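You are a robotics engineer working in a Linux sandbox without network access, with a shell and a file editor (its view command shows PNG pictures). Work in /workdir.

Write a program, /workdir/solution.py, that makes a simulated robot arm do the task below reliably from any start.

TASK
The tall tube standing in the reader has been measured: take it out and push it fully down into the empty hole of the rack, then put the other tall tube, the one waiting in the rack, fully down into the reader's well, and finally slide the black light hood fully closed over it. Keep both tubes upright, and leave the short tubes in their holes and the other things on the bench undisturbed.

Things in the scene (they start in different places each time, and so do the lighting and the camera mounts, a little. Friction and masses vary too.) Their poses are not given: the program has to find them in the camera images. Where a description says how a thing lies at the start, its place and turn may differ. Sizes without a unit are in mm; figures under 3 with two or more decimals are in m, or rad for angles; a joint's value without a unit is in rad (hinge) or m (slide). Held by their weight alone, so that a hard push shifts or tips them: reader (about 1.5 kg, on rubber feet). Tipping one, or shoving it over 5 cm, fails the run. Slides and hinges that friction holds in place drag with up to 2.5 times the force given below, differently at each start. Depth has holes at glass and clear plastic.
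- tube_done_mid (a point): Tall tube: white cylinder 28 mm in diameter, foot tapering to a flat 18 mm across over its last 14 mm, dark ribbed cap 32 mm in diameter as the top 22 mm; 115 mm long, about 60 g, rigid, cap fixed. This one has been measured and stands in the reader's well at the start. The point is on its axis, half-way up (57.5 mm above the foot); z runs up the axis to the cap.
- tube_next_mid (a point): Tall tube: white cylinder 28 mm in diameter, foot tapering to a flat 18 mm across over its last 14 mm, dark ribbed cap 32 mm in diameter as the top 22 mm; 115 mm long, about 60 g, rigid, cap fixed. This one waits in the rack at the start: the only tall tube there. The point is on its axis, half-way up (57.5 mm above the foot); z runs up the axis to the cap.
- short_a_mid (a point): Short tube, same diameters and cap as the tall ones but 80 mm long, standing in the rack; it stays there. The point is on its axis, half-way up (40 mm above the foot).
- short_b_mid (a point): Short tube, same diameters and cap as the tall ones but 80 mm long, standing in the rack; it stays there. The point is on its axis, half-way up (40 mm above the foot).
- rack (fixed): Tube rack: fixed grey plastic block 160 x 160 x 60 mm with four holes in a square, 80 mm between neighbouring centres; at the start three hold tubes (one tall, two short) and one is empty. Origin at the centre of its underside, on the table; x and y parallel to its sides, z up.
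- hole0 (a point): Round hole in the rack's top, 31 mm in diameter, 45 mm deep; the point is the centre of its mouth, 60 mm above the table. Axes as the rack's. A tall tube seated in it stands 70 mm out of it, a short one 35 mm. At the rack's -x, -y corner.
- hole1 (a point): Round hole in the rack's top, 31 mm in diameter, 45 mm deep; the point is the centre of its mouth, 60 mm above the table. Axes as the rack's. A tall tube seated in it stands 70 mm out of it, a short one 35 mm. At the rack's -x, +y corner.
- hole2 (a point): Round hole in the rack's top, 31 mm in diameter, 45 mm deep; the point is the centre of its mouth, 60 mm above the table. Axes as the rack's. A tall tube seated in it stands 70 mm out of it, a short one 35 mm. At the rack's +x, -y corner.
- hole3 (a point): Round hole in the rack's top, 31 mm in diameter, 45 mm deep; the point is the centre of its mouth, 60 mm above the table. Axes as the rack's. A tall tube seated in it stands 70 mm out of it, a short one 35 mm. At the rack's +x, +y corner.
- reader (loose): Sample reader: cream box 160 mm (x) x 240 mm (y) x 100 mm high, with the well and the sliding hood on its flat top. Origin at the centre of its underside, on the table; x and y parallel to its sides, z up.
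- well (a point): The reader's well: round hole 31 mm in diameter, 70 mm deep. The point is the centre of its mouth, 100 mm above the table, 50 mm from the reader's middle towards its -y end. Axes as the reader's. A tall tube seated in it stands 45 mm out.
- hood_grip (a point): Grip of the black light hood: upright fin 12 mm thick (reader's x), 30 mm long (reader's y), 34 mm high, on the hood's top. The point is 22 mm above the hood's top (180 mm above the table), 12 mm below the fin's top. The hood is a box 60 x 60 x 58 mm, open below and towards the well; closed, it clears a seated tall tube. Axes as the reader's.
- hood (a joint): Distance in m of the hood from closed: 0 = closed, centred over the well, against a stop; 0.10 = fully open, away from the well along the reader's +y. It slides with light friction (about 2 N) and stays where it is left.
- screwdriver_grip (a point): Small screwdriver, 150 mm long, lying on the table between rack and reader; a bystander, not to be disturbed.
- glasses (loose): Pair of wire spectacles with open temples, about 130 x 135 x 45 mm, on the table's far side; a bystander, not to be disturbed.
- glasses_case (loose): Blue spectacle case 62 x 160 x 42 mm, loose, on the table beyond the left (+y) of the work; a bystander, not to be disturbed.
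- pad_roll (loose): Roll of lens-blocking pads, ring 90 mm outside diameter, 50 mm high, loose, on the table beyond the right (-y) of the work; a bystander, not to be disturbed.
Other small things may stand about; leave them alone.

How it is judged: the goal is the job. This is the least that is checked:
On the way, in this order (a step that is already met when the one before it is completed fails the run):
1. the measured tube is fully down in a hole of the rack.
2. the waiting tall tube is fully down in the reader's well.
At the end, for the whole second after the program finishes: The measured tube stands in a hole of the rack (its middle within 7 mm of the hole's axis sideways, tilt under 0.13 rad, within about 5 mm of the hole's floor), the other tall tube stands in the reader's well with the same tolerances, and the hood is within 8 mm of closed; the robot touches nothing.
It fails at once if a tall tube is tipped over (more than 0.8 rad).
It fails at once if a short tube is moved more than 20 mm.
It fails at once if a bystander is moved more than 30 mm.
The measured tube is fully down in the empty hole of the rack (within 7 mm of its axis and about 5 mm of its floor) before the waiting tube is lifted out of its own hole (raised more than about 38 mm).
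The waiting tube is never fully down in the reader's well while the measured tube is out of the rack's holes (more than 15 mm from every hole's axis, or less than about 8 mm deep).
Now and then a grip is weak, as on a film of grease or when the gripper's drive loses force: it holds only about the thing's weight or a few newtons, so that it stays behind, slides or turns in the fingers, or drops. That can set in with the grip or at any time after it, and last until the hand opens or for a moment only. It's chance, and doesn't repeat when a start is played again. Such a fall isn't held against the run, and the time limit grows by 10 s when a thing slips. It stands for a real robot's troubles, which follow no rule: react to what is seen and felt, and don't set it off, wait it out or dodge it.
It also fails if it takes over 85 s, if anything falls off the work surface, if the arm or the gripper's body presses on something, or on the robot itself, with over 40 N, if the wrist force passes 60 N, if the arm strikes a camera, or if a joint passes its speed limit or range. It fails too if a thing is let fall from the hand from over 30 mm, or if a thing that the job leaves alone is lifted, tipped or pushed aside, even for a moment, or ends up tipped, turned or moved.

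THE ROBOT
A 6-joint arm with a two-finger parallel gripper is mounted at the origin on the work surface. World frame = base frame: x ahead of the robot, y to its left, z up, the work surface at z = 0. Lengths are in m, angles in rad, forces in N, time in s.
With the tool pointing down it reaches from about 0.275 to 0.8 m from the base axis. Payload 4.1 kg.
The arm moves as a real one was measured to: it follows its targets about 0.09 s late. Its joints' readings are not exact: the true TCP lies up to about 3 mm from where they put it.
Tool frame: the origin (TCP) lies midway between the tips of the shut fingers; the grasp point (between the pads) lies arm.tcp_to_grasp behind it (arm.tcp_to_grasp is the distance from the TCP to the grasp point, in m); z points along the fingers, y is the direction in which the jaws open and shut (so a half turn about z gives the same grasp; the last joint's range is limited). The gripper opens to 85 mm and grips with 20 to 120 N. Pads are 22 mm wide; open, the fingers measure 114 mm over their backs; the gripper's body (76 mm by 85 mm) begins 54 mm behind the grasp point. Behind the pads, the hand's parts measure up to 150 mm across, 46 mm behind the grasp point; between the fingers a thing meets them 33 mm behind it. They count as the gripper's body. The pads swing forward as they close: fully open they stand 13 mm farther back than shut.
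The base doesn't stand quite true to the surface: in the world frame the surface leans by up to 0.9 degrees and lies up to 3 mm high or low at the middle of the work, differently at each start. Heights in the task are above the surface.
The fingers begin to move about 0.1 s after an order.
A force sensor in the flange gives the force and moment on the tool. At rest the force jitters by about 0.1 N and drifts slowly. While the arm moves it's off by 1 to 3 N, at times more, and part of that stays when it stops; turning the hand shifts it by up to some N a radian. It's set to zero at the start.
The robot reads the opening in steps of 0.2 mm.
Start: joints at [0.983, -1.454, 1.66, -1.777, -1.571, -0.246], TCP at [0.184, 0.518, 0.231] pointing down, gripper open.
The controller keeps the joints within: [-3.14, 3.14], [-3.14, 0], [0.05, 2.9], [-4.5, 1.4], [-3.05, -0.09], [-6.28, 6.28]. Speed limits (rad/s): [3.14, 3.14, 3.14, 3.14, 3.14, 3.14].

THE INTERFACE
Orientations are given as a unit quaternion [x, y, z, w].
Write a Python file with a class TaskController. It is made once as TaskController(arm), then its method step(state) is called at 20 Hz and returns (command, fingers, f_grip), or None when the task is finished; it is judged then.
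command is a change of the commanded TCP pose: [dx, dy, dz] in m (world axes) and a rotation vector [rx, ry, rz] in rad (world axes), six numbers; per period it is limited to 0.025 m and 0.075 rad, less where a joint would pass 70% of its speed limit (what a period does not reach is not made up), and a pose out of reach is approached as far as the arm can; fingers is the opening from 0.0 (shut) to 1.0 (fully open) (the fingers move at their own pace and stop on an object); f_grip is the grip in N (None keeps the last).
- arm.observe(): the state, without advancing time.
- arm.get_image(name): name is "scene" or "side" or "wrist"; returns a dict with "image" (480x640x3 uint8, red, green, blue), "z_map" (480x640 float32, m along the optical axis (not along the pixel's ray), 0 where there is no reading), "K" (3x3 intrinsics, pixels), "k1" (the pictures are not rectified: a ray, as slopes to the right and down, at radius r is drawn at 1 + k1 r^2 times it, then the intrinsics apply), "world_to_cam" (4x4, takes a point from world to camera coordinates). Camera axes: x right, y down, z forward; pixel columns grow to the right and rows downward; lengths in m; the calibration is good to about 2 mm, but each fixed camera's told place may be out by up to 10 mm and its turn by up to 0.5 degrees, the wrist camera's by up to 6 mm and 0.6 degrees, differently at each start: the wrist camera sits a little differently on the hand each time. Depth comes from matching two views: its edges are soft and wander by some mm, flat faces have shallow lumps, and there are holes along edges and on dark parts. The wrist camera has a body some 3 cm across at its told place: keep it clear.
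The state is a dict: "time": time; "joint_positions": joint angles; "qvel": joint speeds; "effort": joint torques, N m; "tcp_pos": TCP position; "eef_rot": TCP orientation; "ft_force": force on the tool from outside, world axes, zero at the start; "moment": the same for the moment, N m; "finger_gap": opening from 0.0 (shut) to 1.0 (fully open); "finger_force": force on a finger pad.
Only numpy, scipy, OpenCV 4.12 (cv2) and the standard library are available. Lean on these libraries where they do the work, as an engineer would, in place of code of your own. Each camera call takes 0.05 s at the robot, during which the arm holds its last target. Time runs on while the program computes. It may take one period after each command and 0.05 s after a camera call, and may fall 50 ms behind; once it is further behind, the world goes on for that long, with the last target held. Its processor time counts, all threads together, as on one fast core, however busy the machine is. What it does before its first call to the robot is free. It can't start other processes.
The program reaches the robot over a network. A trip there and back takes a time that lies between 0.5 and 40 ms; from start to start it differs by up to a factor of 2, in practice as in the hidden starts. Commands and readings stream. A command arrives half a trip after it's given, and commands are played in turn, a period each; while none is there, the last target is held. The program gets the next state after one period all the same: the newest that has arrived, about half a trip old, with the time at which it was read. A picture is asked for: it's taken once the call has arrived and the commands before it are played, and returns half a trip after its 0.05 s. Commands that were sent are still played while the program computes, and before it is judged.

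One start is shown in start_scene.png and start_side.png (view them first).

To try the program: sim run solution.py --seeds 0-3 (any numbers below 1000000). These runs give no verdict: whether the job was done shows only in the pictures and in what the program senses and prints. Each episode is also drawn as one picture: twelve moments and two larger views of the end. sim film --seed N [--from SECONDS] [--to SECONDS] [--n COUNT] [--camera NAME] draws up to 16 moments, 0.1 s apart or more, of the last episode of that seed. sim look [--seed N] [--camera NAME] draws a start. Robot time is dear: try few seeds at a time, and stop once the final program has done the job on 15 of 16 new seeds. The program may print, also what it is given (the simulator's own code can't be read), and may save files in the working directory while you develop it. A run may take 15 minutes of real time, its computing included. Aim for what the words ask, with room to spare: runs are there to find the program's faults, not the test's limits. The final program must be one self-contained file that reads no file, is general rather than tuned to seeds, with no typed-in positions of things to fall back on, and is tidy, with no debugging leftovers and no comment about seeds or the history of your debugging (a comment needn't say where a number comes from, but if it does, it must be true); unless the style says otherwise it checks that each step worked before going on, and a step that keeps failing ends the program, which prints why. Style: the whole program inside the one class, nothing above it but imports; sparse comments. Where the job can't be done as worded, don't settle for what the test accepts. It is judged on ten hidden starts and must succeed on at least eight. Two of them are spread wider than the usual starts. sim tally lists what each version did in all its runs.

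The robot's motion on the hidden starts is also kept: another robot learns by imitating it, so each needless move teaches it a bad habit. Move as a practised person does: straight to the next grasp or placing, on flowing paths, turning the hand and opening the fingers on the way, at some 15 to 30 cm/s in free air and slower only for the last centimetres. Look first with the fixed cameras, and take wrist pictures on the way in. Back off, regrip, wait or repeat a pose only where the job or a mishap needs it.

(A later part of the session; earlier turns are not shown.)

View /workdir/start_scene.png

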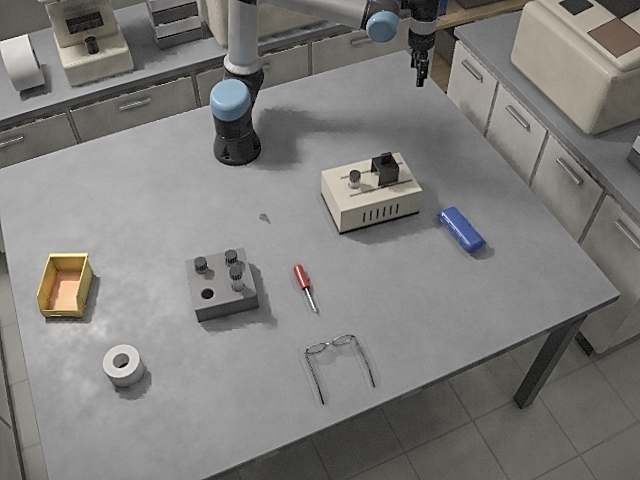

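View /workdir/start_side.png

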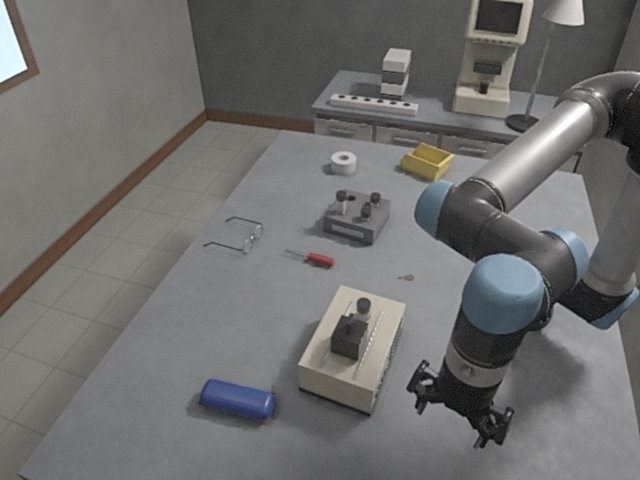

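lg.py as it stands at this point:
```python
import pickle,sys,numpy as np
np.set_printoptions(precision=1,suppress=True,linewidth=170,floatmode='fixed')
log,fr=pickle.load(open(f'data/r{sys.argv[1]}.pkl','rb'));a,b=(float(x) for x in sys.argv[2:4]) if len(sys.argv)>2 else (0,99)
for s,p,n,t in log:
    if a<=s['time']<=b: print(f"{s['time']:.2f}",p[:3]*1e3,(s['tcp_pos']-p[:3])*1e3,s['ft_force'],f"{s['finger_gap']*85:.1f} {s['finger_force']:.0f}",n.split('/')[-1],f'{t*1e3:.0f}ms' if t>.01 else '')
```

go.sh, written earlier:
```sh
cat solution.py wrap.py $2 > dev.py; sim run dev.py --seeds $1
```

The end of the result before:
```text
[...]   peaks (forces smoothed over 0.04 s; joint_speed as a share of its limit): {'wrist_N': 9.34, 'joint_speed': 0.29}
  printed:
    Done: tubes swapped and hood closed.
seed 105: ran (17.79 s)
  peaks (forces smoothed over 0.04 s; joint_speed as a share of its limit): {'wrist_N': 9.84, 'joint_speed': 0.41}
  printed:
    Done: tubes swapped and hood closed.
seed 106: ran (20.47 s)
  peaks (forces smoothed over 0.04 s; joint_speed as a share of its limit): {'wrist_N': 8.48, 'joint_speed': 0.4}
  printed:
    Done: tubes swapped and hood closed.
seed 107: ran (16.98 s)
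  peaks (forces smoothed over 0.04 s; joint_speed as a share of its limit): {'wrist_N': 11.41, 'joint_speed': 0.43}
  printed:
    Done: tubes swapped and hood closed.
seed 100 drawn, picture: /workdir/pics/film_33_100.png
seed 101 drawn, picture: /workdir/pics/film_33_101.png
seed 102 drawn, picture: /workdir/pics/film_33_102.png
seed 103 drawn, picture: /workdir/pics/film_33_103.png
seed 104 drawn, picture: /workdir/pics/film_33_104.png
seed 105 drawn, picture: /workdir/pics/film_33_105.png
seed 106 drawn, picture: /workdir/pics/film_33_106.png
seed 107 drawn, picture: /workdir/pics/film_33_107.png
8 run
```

```bash
cd /workdir; cat > sheet.py <<'E'
import cv2,sys,glob,numpy as np
rows=[]
for s in sys.argv[1:]:
    im=cv2.imread(sorted(glob.glob(f'pics/film_*_{s}.png'))[-1])
    a=cv2.resize(im[0:225,0:300][60:,0:300],None,fx=1.5,fy=1.5);b=cv2.resize(im[450:675,900:1200][60:],None,fx=1.5,fy=1.5)
    c=cv2.resize(im[675:],(660,a.shape[0]));r=np.hstack([a,b,c]);cv2.putText(r,s,(5,25),0,.8,(0,0,255),2);rows.append(r)
cv2.imwrite('a.png',np.vstack(rows))
E
python3 sheet.py 100 101 102 103 104 105 106 107
```

View /workdir/a.png

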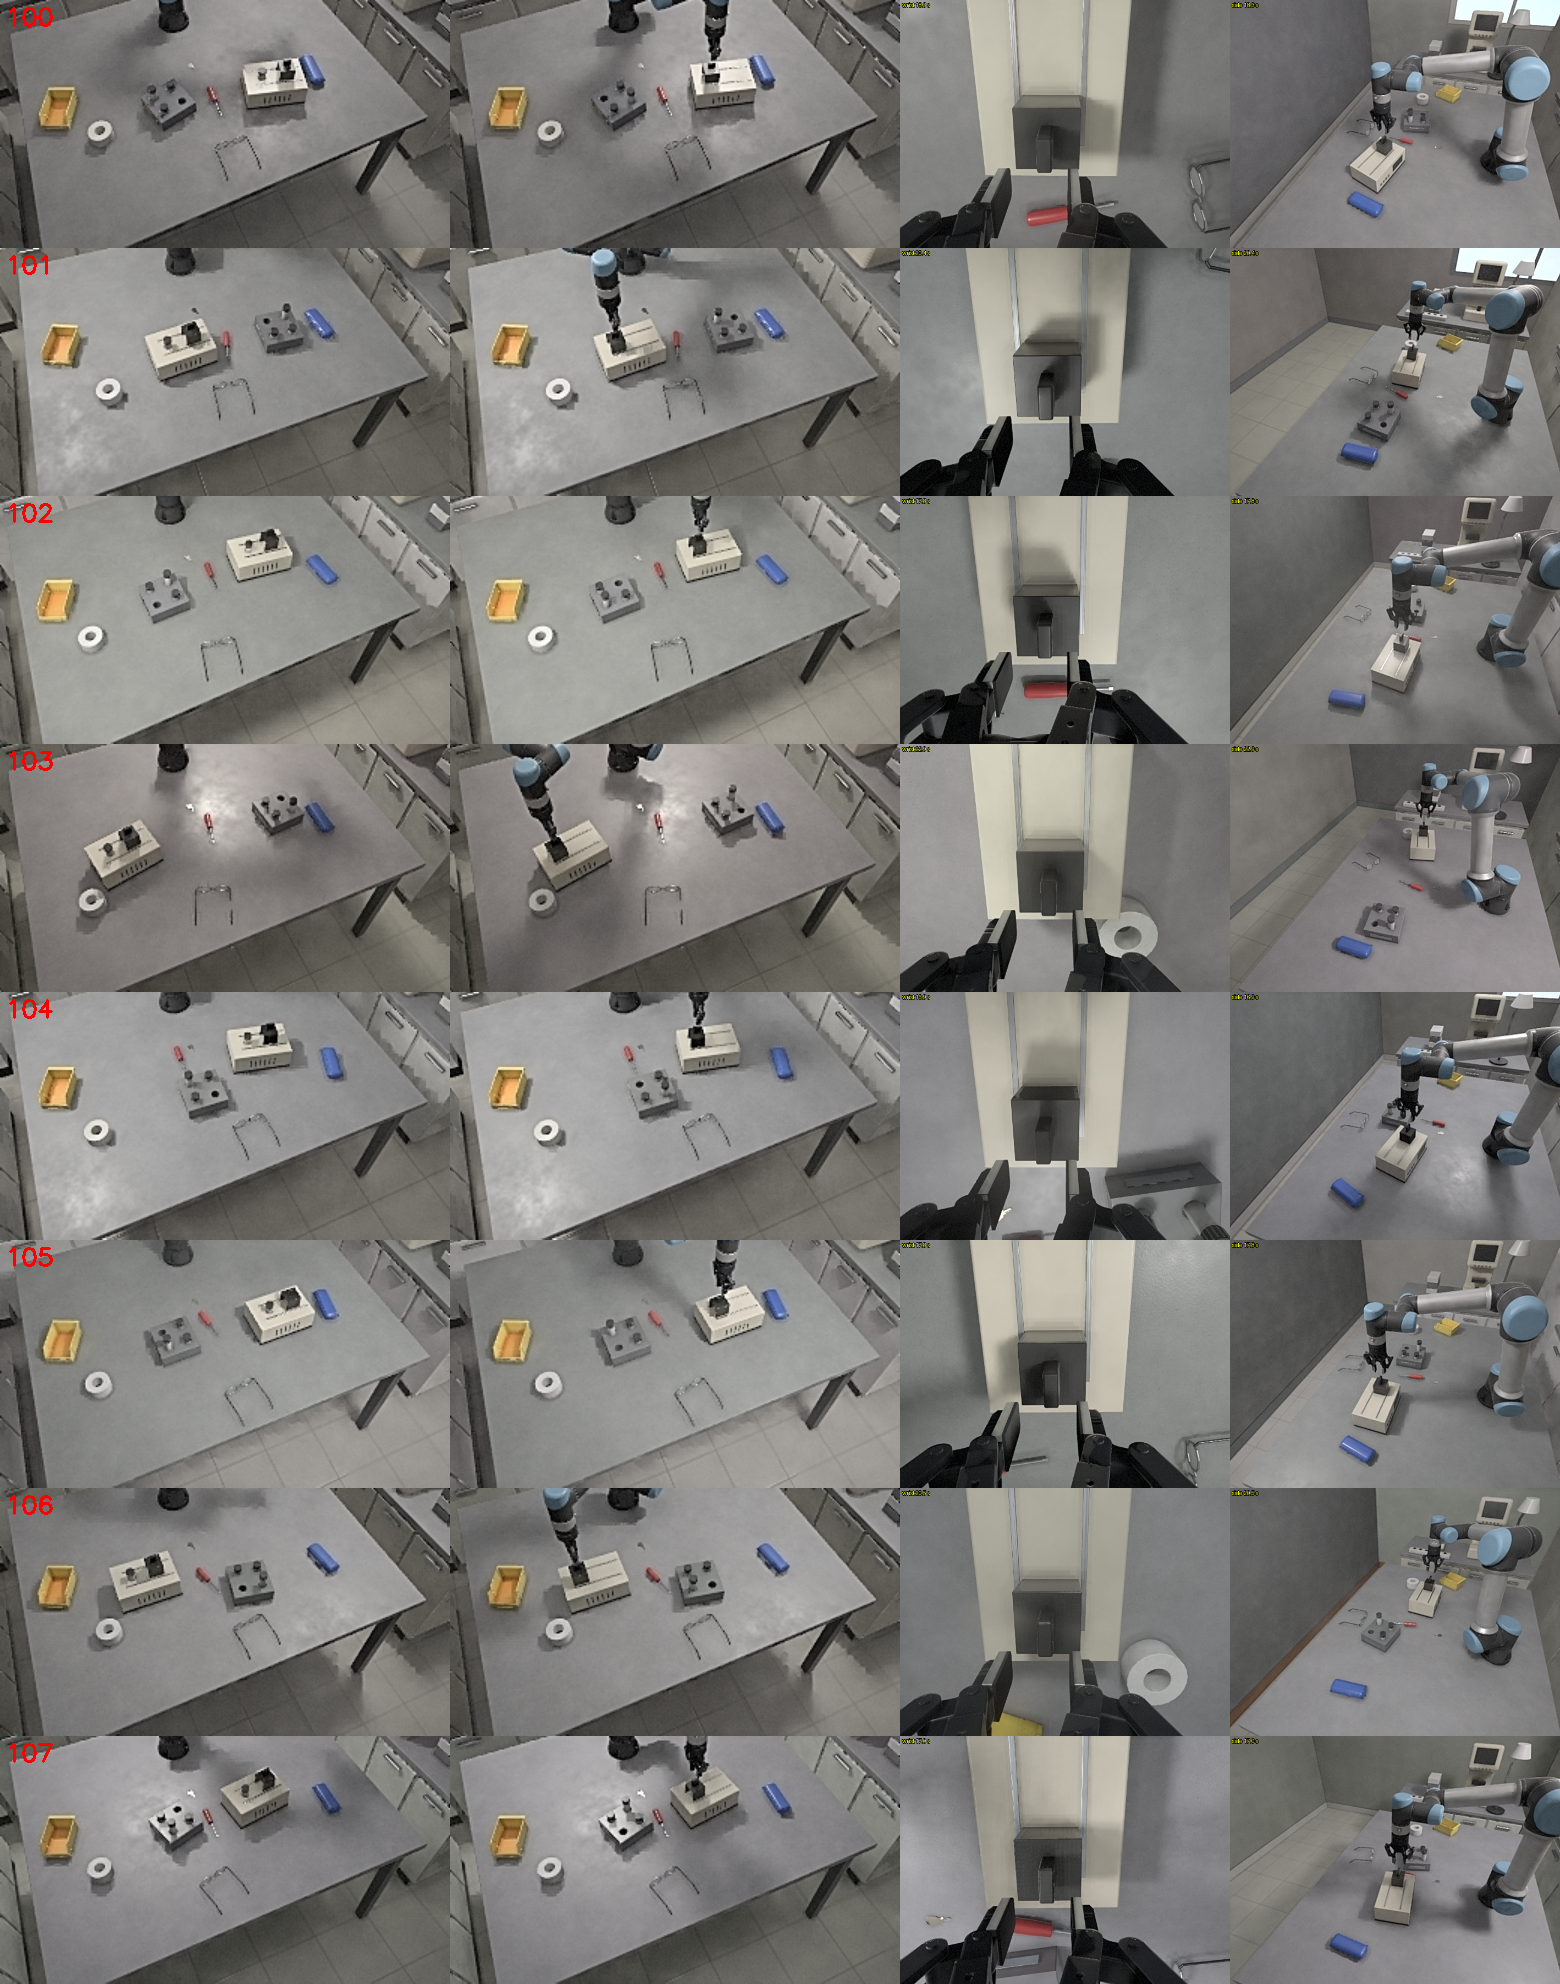

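```bash
cd /workdir; cat > f5.py <<'E'

_B4=TaskController
class TaskController(_B4):
    """dev only: reports a weak pad force during the first lift"""
    def step(s,st):
        s._w=getattr(s,'_w',0)
        if s.held is not None or 0<s._w<18: s._w+=1
        if 6<s._w<18 and s.held is not None: st=dict(st,finger_force=st['finger_force']*.5)
        return super().step(st)
E
(cat f5.py; cat fault.py; echo "FAULTS=[('move_tube/put/travel',1,24,4,40)]") > f6.py; bash go.sh 3 f6.py | cut -c1-200
```

```text
seed 3: ran (13.34 s, 0.12 s of it while the program computed)
  peaks (forces smoothed over 0.04 s; joint_speed as a share of its limit): {'wrist_N': 9.26, 'joint_speed': 0.41}
  printed:
    The grip does not hold; putting the tube back.
    The measured tube is not in place yet.
    FAULT 9.3083 move_tube/put/travel
    The measured tube is not in place yet.
    Stopped: the fallen tube lies where the hand has no room to take it
    log 15
seed 3 drawn, picture: /workdir/pics/film_34_3.png
1 run
```

```bash
cd /workdir; python3 lg.py 15 4.5 7.2 | cut -c1-100 | awk 'NR%2'
```

View /workdir/pics/film_34_3.png

```text
4.50 [ 574.9 -289.9  111.0] [-0.1  0.1 -0.0] [-0.9  0.1 -0.2] 43.3 0 take 
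4.60 [ 574.9 -289.9  113.5] [ 0.0 -0.0 -2.5] [-0.8 -0.1  0.3] 31.2 21 pick 
4.70 [ 574.8 -289.9  126.0] [ -0.0   0.1 -14.2] [-0.5  0.4 -1.1] 31.2 21 pick 
4.80 [ 574.5 -290.0  145.0] [  0.0   0.2 -25.3] [-0.6  0.4 -4.4] 31.2 21 pick 
4.90 [ 574.3 -290.0  164.0] [  0.2   0.1 -27.8] [-1.2  1.0 -2.5] 31.2 21 pick 
5.00 [ 574.3 -290.0  164.0] [ 0.2 -0.0 -8.8] [-0.7 -0.2 -1.0] 31.2 10 pick 
5.17 [ 574.7 -290.5  156.5] [-0.3  0.4  7.6] [-0.5  0.3 -1.6] 31.2 10 insert 
5.27 [ 574.8 -290.5  144.5] [-0.1 -0.0 15.9] [ 0.2 -0.3 -0.6] 31.2 10 insert 
5.37 [ 575.0 -290.5  132.5] [-0.1 -0.1 17.4] [0.5 0.3 0.1] 31.2 10 insert 
5.47 [ 575.1 -290.4  121.5] [-0.2 -0.0 16.3] [-0.9  0.7 -1.2] 31.2 10 insert 
5.57 [ 575.3 -290.4  116.3] [-0.3  0.0  9.8] [ 0.2  0.2 -0.8] 31.2 21 insert 
5.67 [ 575.3 -290.4  114.3] [-0.3  0.1  3.6] [-0.8  0.1 -0.8] 31.2 21 insert 
5.77 [ 575.3 -290.4  113.1] [-0.1  0.1  1.9] [-0.7  0.3 -0.3] 31.2 21 insert 
5.87 [ 575.3 -290.4  112.1] [-0.1  0.0  1.4] [-0.4  0.4 -0.8] 31.2 21 insert 
5.97 [ 575.3 -290.4  111.1] [-0.1  0.0  1.3] [-0.4  0.7 -0.7] 31.2 21 insert 
6.07 [ 575.4 -290.4  110.1] [-0.1  0.0  1.4] [-0.9  0.3 -0.6] 31.2 21 insert 
6.17 [ 575.4 -290.4  110.8] [ 0.1 -0.1  0.0] [-1.9  0.7  7.3] 31.2 22 let_go 
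6.27 [ 575.4 -290.4  110.8] [ 0.1 -0.2  0.1] [-2.0  0.9  4.1] 31.2 21 let_go 
6.37 [ 575.4 -290.4  113.3] [ 0.0 -0.0 -2.4] [-0.5  0.2  0.1] 41.8 0 let_go 
6.47 [ 575.3 -290.4  125.8] [ -0.0   0.1 -14.2] [-0.3  0.2 -1.1] 53.7 0 let_go 
6.57 [ 575.0 -290.4  144.8] [  0.0   0.2 -25.3] [-0.6  0.8 -1.5] 53.9 0 let_go 
6.73 [ 574.4 -290.2  156.3] [  1.0  -0.5 -12.5] [0.3 0.3 0.5] 53.9 0 take 
6.83 [ 574.3 -290.2  157.8] [ 0.3 -0.0 -6.0] [-1.3  0.6 -0.7] 53.9 0 take 
6.93 [ 574.3 -290.2  149.3] [ 0.2 -0.1  8.4] [-0.4  0.3  0.5] 53.9 0 take 
7.03 [ 574.5 -290.2  135.2] [ 0.0 -0.1 18.6] [-0.4 -0.5  0.7] 53.9 0 take 
7.13 [ 574.7 -290.3  124.7] [-0.1 -0.0 16.7] [ 0.7  0.5 -2.1] 53.9 0 take
```

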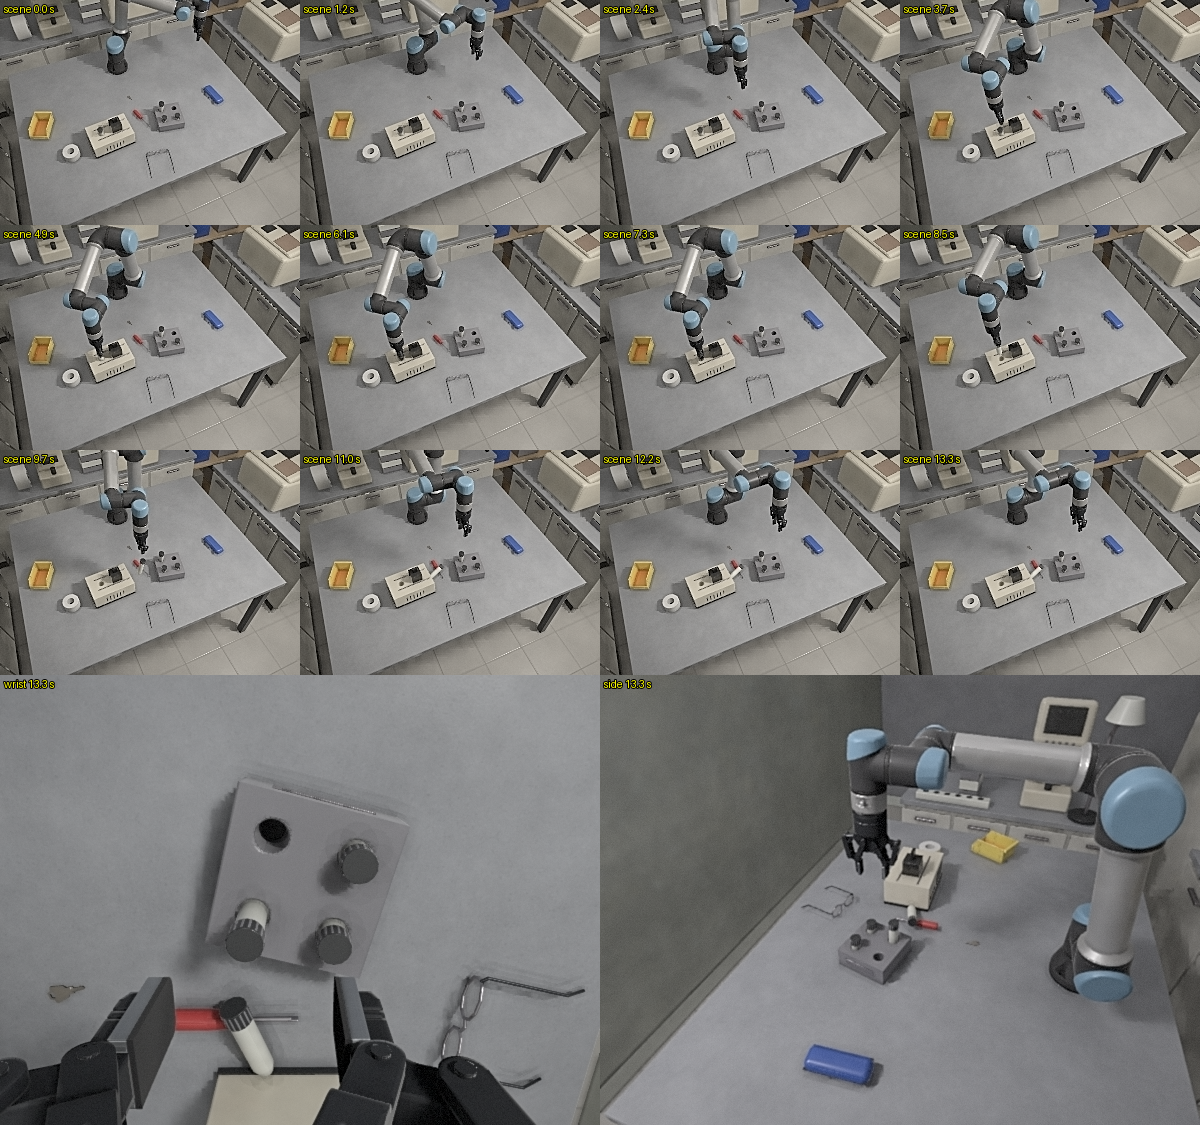

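```bash
cd /workdir; bash go.sh 2 f1.py | cut -c1-200; sim run solution.py --seeds 108-115 | grep -v drawn; python3 sheet.py 108 109 110 111 112 113 114 115
```

View /workdir/a.png

```text
seed 2: ran (38.68 s, 0.14 s of it while the program computed)
  peaks (forces smoothed over 0.04 s; joint_speed as a share of its limit): {'wrist_N': 24.28, 'joint_speed': 0.39}
  printed:
    FAULT 2.65 move_tube/pick
    The grip does not hold; putting the tube back.
      t=2.9 shift 0.014462956912826863 [ 0.0006 -0.0023 -0.0156] [ 0.0109 -0.0012  0.9999]
    The measured tube is not in place yet.
    FAULT 5.8 move_tube/put/travel
    The measured tube is not in place yet.
      t=25.5 seat off 0.9 up -0.2 tilt 0.006 True
      t=31.2 seat off 0.8 up -0.1 tilt 0.008 True
      hood 97.9
    FAULT 32.8667 close_hood/slide
      hood 87.5
    The hood is not closed yet.
      hood 87.4
      hood 2.3
    Done: tubes swapped and hood closed.
    log 16
seed 2 drawn, picture: /workdir/pics/film_35_2.png
1 run
seed 108: ran (18.34 s)
  peaks (forces smoothed over 0.04 s; joint_speed as a share of its limit): {'wrist_N': 12.36, 'joint_speed': 0.4}
  printed:
    Done: tubes swapped and hood closed.
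seed 109: ran (20.47 s, 0.06 s of it while the program computed)
  peaks (forces smoothed over 0.04 s; joint_speed as a share of its limit): {'wrist_N': 8.57, 'joint_speed': 0.35}
  printed:
    Done: tubes swapped and hood closed.
seed 110: ran (19.53 s)
  peaks (forces smoothed over 0.04 s; joint_speed as a share of its limit): {'wrist_N': 9.99, 'joint_speed': 0.41}
  printed:
    Done: tubes swapped and hood closed.
seed 111: ran (17.32 s)
  peaks (forces smoothed over 0.04 s; joint_speed as a share of its limit): {'wrist_N': 12.83, 'joint_speed': 0.41}
  printed:
    Done: tubes swapped and hood closed.
seed 112: ran (18.0 s)
  peaks (forces smoothed over 0.04 s; joint_speed as a share of its limit): {'wrist_N': 9.81, 'joint_speed': 0.2}
  printed:
    Done: tubes swapped and hood closed.
seed 113: ran (16.87 s)
  peaks (forces smoothed over 0.04 s; joint_speed as a share of its limit): {'wrist_N': 13.14, 'joint_speed': 0.41}
  printed:
    Done: tubes swapped and hood closed.
seed 114: ran (19.21 s)
  peaks (forces smoothed over 0.04 s; joint_speed as a share of its limit): {'wrist_N': 7.52, 'joint_speed': 0.42}
  printed:
    Done: tubes swapped and hood closed.
seed 115: ran (20.34 s)
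  peaks (forces smoothed over 0.04 s; joint_speed as a share of its limit): {'wrist_N': 8.87, 'joint_speed': 0.43}
  printed:
    Done: tubes swapped and hood closed.
8 run
```

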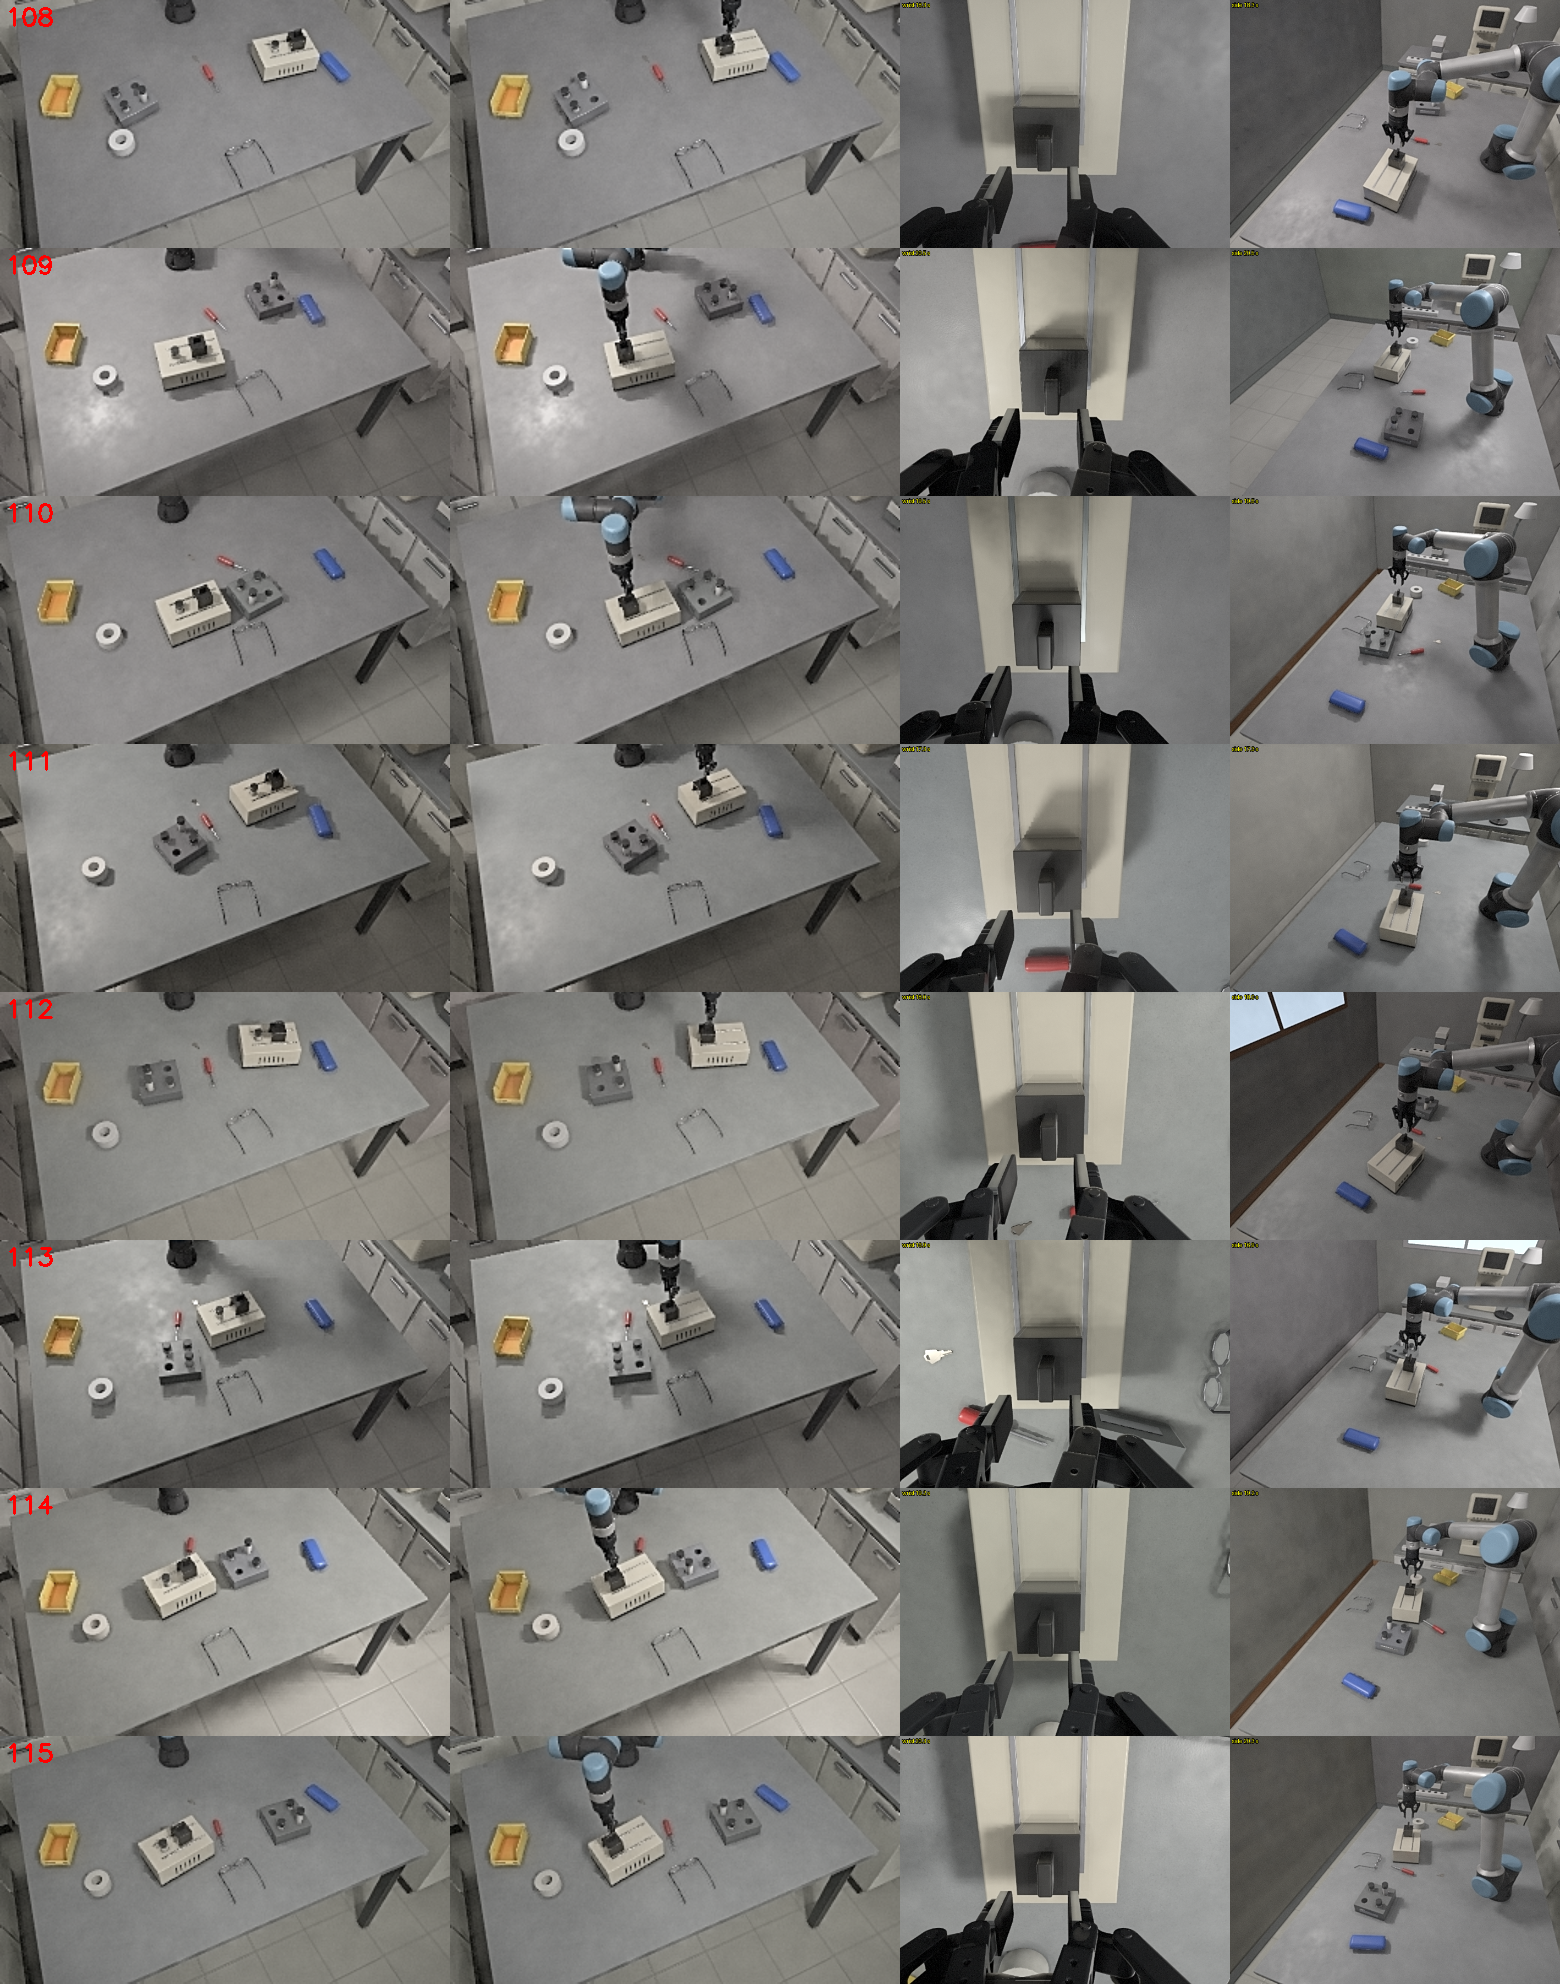

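```bash
cd /workdir; sim tally; grep -n -i -E "seed|debug|open\(|pickle" solution.py; grep -n "#" solution.py; wc -l solution.py
```

```text
version 1, cap.py: 8 runs, on seeds 0-7; peak wrist force 0 N, highest fall 0 mm, largest shift of a thing to be left alone 0 mm
version 2, ex.py: 2 runs, on seeds 0,4; peak wrist force 3 N, highest fall 0 mm, largest shift of a thing to be left alone 0 mm
version 3, dev.py: 1 runs, on seeds 0; peak wrist force 26 N, highest fall 0 mm, largest shift of a thing to be left alone 0 mm
version 4, dev.py: 4 runs, on seeds 1-4; peak wrist force 14 N, highest fall 0 mm, largest shift of a thing to be left alone 0 mm
version 5, dev.py: 7 runs, on seeds 1-7; peak wrist force 14 N, highest fall 0 mm, largest shift of a thing to be left alone 0 mm
version 6, dev.py: 1 runs, on seeds 2; peak wrist force 12 N, highest fall 97 mm, largest shift of a thing to be left alone 39 mm
version 7, dev.py: 1 runs, on seeds 4; peak wrist force 42 N, highest fall 90 mm, largest shift of a thing to be left alone 0 mm
version 8, dev.py: 1 runs, on seeds 6; peak wrist force 9 N, highest fall 6 mm, largest shift of a thing to be left alone 0 mm
version 9, solution.py as it stands: 16 runs, on seeds 100-115; peak wrist force 13 N, highest fall 0 mm, largest shift of a thing to be left alone 0 mm
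version 10, dev.py: 1 runs, on seeds 3; peak wrist force 9 N, highest fall 170 mm, largest shift of a thing to be left alone 42 mm
version 11, dev.py: 1 runs, on seeds 2; peak wrist force 24 N, highest fall 91 mm, largest shift of a thing to be left alone 44 mm
29:    # The hand as balls in the tool frame (x, y, z, radius): fingers, knuckles, body, wrist, camera.
77:    # The job
167:            if self.weakened and self.firm():  # the tube may hang lower than when last seen
291:    # Motion
339:                # Motion that the arm could not follow is not made up, so go on from where it is.
448:    # Cameras
636:        shrink = 0.0063 * (view.pos[2] - box.pos[2])  # soft depth edges make the face look smaller
768 solution.py
```

```bash
cd /workdir; python3 - <<'E'
import pickle,numpy as np
log,_=pickle.load(open('data/r16.pkl','rb'))
for s,p,n,t in log:
    if np.linalg.norm(s['ft_force'])>11: print(round(s['time'],2),n,p[:3].round(3),s['ft_force'].round(1))
E
sim film --seed 2 --from 5.6 --to 20.6 --n 16 --camera scene
```

```text
3.22 move_tube/let_go [0.383 0.191 0.129] [-9.3  1.9 19.2]
3.27 move_tube/let_go [0.383 0.191 0.129] [-11.2   2.3  25.4]
3.32 move_tube/let_go [0.383 0.191 0.129] [-8.3  2.4 14.9]
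30.78 move_tube/let_go [0.379 0.195 0.115] [-3.1  0.1 15.9]
picture: /workdir/pics/part_2_2.png
```

View /workdir/pics/part_2_2.png

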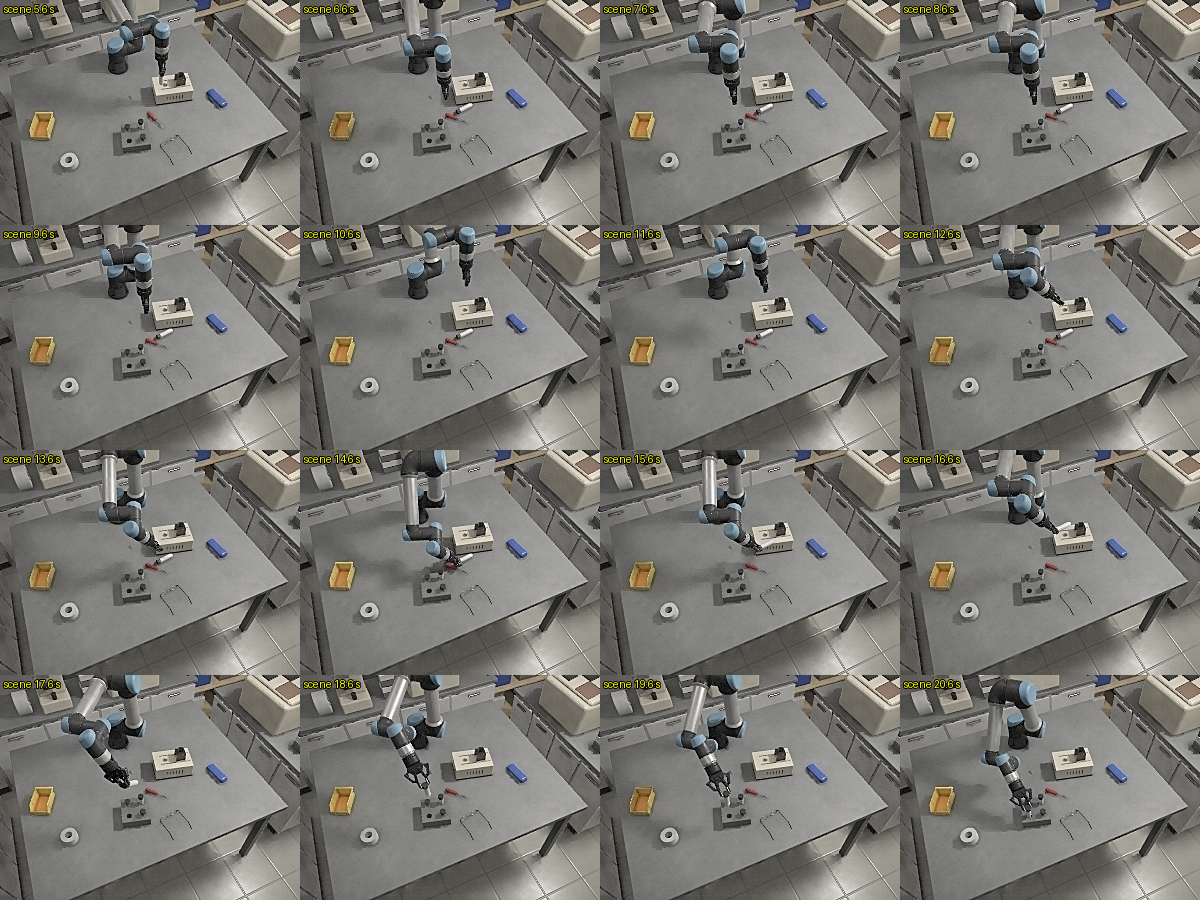

